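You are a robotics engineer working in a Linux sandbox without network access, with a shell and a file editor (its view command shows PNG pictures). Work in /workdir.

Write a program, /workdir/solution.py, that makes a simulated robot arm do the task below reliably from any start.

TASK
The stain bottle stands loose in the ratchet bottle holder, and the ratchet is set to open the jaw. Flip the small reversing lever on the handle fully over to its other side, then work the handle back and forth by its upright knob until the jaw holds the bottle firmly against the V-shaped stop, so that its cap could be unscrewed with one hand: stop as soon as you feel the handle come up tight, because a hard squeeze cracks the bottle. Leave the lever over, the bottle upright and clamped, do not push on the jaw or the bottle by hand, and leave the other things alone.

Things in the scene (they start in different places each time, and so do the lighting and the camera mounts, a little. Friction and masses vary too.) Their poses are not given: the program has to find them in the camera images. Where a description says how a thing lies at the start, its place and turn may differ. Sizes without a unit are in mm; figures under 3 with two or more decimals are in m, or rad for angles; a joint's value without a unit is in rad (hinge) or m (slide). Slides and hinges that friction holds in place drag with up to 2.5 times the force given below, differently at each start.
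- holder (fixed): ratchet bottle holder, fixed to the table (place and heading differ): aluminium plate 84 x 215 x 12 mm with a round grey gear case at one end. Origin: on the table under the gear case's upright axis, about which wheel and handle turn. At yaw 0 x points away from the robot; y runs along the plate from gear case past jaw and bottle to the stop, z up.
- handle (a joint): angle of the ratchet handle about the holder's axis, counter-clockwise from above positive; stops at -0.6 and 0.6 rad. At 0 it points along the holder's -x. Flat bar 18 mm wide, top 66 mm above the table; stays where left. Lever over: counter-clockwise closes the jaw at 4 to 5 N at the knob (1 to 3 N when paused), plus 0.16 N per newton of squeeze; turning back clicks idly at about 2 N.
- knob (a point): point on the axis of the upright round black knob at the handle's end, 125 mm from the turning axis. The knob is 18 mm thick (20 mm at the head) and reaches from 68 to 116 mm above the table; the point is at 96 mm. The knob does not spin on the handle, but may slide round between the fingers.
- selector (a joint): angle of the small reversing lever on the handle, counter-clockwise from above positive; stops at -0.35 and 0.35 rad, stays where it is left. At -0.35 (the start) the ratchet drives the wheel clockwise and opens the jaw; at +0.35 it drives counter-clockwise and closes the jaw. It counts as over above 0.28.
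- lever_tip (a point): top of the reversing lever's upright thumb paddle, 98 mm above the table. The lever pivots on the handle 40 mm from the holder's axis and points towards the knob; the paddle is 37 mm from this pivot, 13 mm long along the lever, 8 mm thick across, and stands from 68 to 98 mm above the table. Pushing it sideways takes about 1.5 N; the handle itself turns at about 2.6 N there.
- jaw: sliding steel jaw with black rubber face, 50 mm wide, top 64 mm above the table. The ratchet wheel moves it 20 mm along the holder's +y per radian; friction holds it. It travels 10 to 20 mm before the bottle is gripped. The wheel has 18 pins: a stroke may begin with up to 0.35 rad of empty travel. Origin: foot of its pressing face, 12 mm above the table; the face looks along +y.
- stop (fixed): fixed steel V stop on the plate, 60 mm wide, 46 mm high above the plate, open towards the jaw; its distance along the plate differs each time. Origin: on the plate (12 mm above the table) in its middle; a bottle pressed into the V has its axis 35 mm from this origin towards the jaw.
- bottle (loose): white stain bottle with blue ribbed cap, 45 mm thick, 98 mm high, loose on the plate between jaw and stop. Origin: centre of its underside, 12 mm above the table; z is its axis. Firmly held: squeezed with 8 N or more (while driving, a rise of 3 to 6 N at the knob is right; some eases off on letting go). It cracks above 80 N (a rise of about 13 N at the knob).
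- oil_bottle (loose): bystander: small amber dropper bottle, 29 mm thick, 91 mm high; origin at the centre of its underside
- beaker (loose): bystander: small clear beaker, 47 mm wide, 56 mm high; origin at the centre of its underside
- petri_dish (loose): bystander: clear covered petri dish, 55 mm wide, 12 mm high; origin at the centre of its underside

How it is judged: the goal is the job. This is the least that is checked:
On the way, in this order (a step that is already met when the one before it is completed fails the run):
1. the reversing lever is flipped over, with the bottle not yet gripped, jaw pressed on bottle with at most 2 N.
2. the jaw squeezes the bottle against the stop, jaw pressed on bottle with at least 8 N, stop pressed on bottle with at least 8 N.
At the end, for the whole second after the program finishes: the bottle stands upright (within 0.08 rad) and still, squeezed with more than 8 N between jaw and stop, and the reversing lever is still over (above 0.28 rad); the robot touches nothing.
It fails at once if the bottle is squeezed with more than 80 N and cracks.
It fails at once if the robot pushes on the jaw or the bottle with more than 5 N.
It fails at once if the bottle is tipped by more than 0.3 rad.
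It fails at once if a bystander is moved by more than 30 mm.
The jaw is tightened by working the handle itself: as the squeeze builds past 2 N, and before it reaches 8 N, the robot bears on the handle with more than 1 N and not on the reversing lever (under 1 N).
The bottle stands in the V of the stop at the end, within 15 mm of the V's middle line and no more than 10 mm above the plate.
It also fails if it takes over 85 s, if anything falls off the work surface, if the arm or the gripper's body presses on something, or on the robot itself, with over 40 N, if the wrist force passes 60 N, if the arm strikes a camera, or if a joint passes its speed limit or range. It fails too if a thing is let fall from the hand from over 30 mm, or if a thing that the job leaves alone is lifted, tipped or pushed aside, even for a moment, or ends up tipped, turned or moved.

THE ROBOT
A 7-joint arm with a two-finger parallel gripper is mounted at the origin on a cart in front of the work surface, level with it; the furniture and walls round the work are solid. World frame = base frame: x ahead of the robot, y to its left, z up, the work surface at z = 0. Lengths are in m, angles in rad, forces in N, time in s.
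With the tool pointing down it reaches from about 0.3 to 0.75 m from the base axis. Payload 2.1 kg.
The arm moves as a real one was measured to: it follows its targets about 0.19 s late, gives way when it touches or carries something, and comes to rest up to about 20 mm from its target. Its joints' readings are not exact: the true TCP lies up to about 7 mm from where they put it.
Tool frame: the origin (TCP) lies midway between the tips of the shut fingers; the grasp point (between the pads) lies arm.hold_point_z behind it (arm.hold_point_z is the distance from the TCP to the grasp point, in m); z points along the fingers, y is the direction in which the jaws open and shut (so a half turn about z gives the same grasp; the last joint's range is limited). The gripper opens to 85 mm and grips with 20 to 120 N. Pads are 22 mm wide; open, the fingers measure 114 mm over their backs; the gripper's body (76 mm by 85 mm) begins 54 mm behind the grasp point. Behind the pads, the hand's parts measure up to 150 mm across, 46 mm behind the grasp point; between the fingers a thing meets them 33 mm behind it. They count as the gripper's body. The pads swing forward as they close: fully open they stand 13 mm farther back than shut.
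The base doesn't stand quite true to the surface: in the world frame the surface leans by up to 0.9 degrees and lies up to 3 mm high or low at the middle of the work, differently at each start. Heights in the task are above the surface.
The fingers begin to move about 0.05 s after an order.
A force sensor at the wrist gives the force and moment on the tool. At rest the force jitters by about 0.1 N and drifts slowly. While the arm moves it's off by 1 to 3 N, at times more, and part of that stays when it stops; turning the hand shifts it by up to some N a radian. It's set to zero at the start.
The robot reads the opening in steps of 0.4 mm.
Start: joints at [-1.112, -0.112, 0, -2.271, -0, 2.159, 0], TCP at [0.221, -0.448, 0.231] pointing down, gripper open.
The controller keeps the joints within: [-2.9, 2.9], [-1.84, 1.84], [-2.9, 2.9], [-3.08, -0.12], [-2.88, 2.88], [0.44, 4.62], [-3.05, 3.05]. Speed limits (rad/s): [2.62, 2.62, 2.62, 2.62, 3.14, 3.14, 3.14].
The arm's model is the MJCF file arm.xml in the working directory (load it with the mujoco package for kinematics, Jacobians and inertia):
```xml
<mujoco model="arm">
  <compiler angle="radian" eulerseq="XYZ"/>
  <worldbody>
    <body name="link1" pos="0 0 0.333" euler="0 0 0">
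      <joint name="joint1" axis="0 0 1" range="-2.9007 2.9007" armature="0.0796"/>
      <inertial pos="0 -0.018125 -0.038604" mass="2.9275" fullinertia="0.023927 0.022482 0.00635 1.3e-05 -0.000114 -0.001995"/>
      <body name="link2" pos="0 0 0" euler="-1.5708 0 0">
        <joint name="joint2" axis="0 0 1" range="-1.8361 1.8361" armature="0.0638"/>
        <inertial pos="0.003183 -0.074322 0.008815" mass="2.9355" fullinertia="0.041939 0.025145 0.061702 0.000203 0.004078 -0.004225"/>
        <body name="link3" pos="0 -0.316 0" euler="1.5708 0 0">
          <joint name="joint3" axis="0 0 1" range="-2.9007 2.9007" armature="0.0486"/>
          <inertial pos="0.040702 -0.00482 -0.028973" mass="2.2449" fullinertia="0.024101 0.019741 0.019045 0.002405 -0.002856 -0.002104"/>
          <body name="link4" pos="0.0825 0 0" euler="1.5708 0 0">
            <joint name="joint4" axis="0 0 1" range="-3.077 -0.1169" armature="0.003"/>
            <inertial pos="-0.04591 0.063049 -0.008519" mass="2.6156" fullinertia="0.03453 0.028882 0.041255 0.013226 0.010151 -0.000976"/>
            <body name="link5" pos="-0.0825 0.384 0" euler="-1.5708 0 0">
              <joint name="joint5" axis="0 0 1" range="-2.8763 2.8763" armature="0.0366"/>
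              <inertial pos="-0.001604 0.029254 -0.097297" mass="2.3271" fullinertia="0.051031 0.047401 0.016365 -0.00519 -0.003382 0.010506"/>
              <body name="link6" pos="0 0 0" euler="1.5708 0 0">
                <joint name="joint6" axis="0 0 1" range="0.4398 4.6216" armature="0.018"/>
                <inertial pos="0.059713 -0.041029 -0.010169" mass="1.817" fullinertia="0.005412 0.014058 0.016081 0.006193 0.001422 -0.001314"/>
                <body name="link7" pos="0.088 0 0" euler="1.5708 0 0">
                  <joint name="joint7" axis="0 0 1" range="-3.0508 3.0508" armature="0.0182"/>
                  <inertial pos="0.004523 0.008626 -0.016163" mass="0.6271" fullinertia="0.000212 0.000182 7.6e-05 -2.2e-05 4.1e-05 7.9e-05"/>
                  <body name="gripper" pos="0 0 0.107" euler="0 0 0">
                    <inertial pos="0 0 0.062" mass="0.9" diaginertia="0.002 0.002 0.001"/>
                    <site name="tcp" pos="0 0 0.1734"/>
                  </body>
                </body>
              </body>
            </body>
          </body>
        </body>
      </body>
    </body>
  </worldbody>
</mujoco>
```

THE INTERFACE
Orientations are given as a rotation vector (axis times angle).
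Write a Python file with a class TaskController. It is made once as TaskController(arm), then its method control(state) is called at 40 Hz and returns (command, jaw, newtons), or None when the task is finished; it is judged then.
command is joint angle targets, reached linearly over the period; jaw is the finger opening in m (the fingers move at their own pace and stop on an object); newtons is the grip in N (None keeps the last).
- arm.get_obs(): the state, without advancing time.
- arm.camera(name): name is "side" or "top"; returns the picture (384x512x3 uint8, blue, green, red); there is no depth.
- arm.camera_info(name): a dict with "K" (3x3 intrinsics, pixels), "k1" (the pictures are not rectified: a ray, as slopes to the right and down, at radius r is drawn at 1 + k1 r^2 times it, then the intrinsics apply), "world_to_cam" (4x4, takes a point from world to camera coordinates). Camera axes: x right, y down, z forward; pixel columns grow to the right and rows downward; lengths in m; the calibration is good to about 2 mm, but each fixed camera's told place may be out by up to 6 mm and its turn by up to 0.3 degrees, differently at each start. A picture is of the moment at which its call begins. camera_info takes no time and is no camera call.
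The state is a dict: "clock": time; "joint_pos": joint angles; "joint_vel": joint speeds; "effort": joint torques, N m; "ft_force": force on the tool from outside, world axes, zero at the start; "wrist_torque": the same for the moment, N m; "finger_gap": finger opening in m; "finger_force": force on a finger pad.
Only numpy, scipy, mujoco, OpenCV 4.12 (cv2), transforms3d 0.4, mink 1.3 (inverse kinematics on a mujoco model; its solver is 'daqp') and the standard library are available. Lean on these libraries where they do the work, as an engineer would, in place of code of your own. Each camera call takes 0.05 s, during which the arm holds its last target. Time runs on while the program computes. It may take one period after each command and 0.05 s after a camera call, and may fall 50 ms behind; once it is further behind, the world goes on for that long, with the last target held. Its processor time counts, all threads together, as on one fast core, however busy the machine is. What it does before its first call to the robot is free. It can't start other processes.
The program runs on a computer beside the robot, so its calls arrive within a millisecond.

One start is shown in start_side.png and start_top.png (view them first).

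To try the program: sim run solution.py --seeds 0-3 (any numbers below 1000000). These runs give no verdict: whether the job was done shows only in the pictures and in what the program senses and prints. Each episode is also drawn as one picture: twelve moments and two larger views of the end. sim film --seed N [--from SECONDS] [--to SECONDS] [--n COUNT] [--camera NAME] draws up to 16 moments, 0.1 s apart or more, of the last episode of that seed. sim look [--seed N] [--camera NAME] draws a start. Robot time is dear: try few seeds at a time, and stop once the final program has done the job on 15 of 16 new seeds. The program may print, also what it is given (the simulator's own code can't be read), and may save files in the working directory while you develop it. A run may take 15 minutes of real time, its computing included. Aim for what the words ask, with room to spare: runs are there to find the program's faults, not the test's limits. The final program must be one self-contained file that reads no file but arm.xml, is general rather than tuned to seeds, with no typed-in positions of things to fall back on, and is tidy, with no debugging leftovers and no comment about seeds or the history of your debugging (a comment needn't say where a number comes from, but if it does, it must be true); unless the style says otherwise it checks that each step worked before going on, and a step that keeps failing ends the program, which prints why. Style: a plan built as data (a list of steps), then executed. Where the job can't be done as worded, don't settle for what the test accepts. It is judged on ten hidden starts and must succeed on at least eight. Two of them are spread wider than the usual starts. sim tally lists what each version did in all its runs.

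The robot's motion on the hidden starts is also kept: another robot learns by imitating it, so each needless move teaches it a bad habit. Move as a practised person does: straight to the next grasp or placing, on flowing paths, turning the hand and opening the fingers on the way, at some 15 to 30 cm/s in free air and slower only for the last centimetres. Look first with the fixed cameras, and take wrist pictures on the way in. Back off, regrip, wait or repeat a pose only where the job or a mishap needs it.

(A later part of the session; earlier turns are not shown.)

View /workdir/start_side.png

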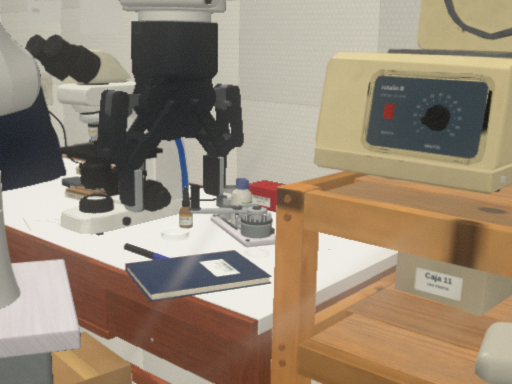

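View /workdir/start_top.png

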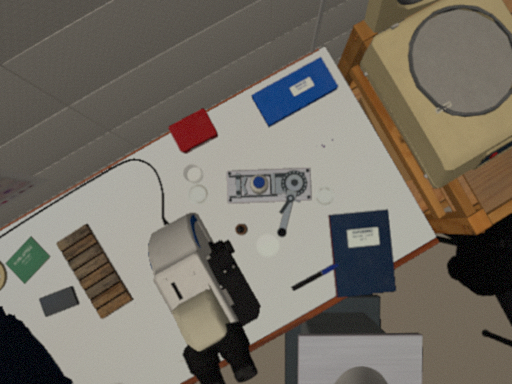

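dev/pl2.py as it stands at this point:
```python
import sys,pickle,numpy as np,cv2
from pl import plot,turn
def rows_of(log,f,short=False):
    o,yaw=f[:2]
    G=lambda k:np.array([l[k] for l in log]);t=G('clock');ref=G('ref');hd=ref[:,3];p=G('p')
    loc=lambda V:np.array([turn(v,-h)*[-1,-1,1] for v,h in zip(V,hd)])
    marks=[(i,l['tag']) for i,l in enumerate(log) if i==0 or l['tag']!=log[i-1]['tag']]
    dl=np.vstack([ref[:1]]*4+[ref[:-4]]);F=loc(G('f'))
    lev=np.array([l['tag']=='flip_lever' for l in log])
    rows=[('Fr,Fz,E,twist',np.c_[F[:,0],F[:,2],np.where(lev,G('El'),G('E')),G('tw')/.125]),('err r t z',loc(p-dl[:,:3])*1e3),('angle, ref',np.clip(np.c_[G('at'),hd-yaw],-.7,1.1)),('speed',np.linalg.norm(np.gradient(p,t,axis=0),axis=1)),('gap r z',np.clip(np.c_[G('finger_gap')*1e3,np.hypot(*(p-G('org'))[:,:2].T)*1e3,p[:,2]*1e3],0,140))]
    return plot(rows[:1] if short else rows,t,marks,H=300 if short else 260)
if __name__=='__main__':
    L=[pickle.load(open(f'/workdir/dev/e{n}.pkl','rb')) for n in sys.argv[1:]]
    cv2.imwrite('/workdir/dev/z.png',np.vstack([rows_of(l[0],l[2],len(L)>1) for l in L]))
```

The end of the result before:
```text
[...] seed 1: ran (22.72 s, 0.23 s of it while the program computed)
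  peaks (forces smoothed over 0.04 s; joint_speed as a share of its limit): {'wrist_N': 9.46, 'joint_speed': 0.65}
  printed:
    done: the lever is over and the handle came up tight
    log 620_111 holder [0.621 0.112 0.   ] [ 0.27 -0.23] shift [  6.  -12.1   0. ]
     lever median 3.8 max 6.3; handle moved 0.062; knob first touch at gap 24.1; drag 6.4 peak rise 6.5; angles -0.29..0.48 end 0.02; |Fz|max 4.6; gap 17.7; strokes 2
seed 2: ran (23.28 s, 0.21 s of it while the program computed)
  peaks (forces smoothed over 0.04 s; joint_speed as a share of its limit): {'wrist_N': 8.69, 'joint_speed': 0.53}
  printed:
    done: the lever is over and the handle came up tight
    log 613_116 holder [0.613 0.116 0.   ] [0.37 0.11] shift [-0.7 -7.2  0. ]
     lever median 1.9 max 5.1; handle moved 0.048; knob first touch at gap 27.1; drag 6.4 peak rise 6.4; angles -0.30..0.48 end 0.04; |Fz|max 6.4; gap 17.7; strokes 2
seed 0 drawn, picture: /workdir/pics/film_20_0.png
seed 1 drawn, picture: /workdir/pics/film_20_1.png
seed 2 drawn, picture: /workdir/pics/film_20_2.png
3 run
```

```bash
cd /workdir/dev; python pl2.py 620_111; cp z.png z2.png; python pl2.py 580_49 620_111 613_116
```

View /workdir/dev/z.png

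View /workdir/dev/z2.png

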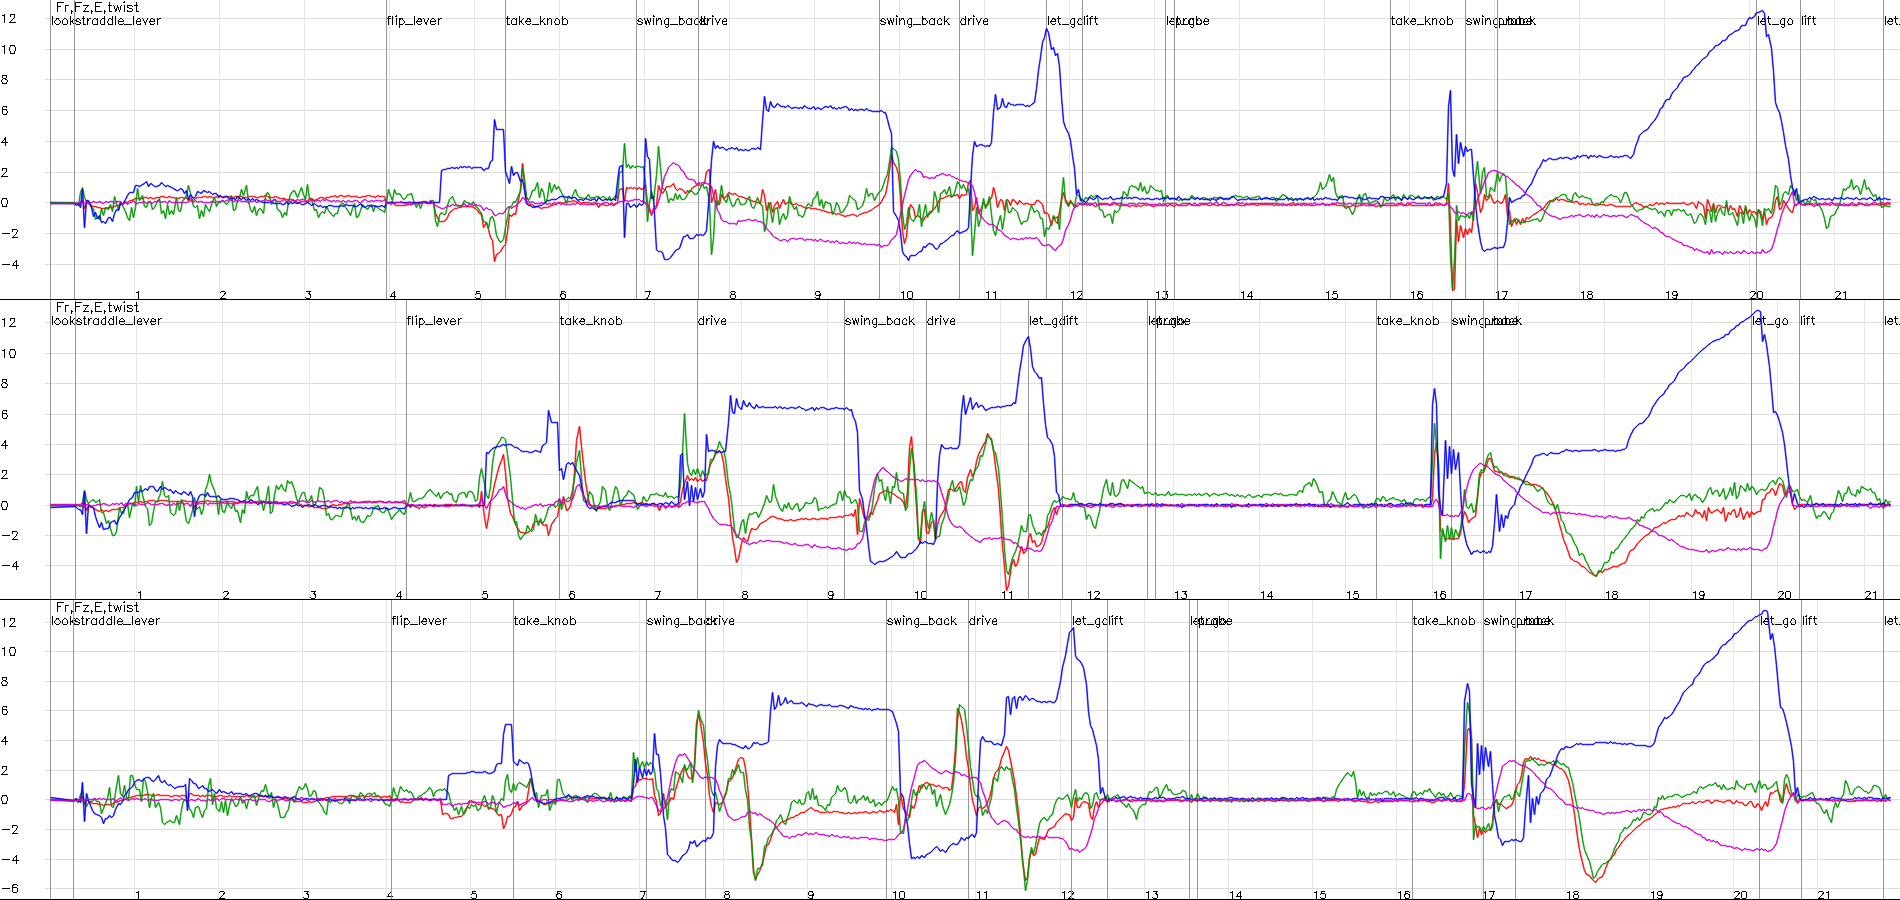

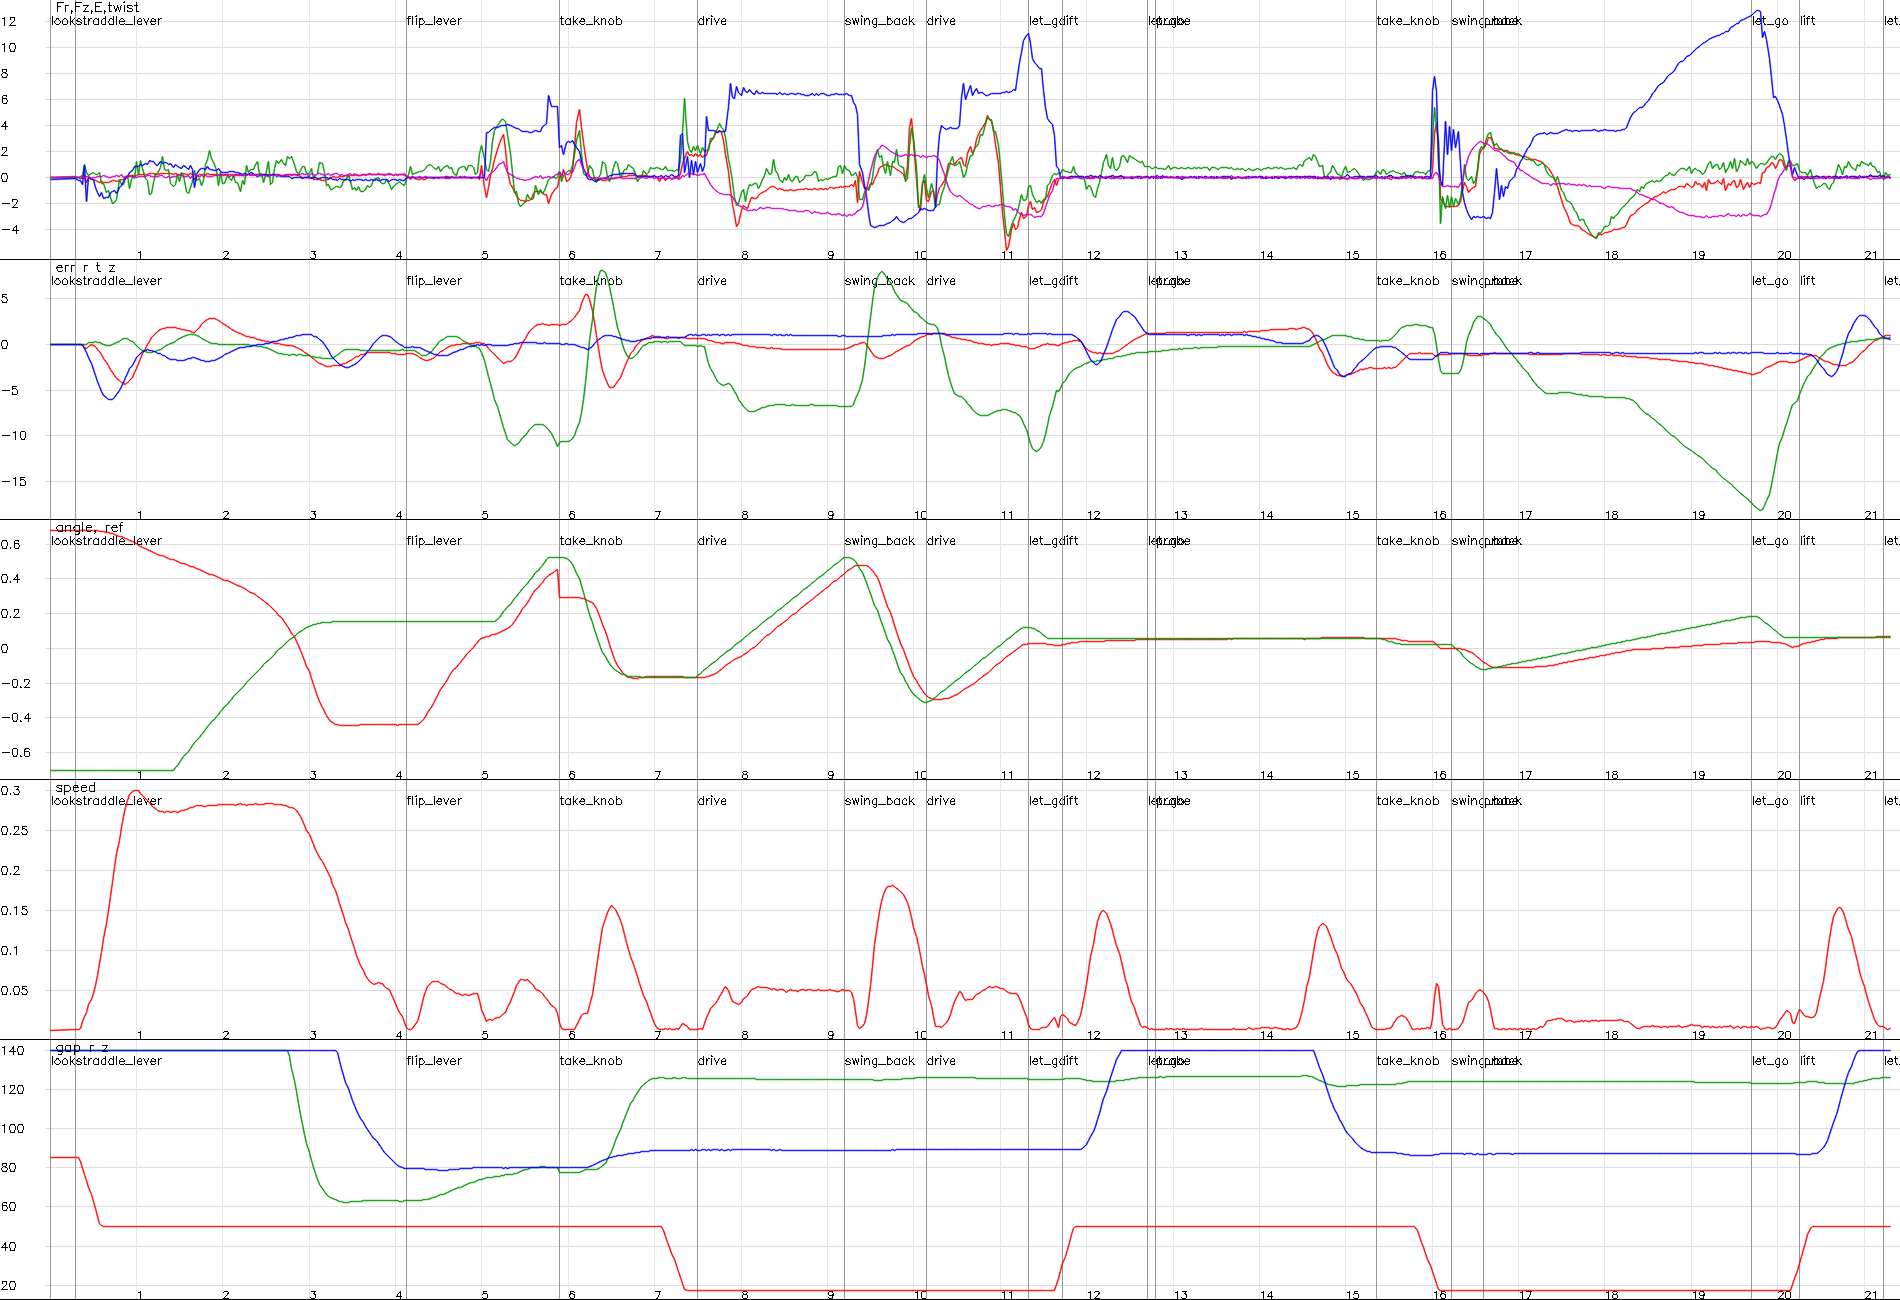

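```bash
cd /workdir/dev; cat > ea.py <<'E'
import sys,pickle,numpy as np,cv2
out=[]
for n in sys.argv[1:]:
    log,pics,f=pickle.load(open(f'e{n}.pkl','rb'))
    G=lambda k:np.array([l[k] for l in log]);at=G('at');E=G('E');tag=G('tag');t=G('clock')
    i0=np.argmax(tag=='let_go');a0=at[i0];im=np.full((700,650,3),255,np.uint8)
    X=lambda a:(a-a0+.12)/.17*650;Y=lambda e:650-e*45
    for e in range(14):cv2.line(im,(0,int(Y(e))),(650,int(Y(e))),(220,)*3);cv2.putText(im,str(e),(0,int(Y(e))),0,.4,0)
    for a in np.arange(-.12,.05,.01):cv2.line(im,(int(X(a+a0)),0),(int(X(a+a0)),700),(220,)*3)
    i1=np.argmax(tag=='lift');p=np.where(tag=='probe')[0];p0=p[np.argmax(np.diff(p)>1)+1] if len(p) else len(t)-1
    for sl,c in((slice(i0-30,i0+1),(0,0,255)),(slice(i0,i1),(0,150,255)),(slice(p0,p[-1] if len(p) else None),(255,0,0)),(slice(p[-1] if len(p) else -1,p[-1]+22 if len(p) else None),(255,200,0))):
        P=np.c_[X(at[sl]),Y(E[sl])].astype(np.int32);cv2.polylines(im,[P],False,c,1,16)
        for q in P:cv2.circle(im,tuple(q),2,c,-1)
    out.append(im)
cv2.imwrite('z.png',np.hstack(out))
E
python ea.py 580_49 620_111 613_116
```

View /workdir/dev/z.png

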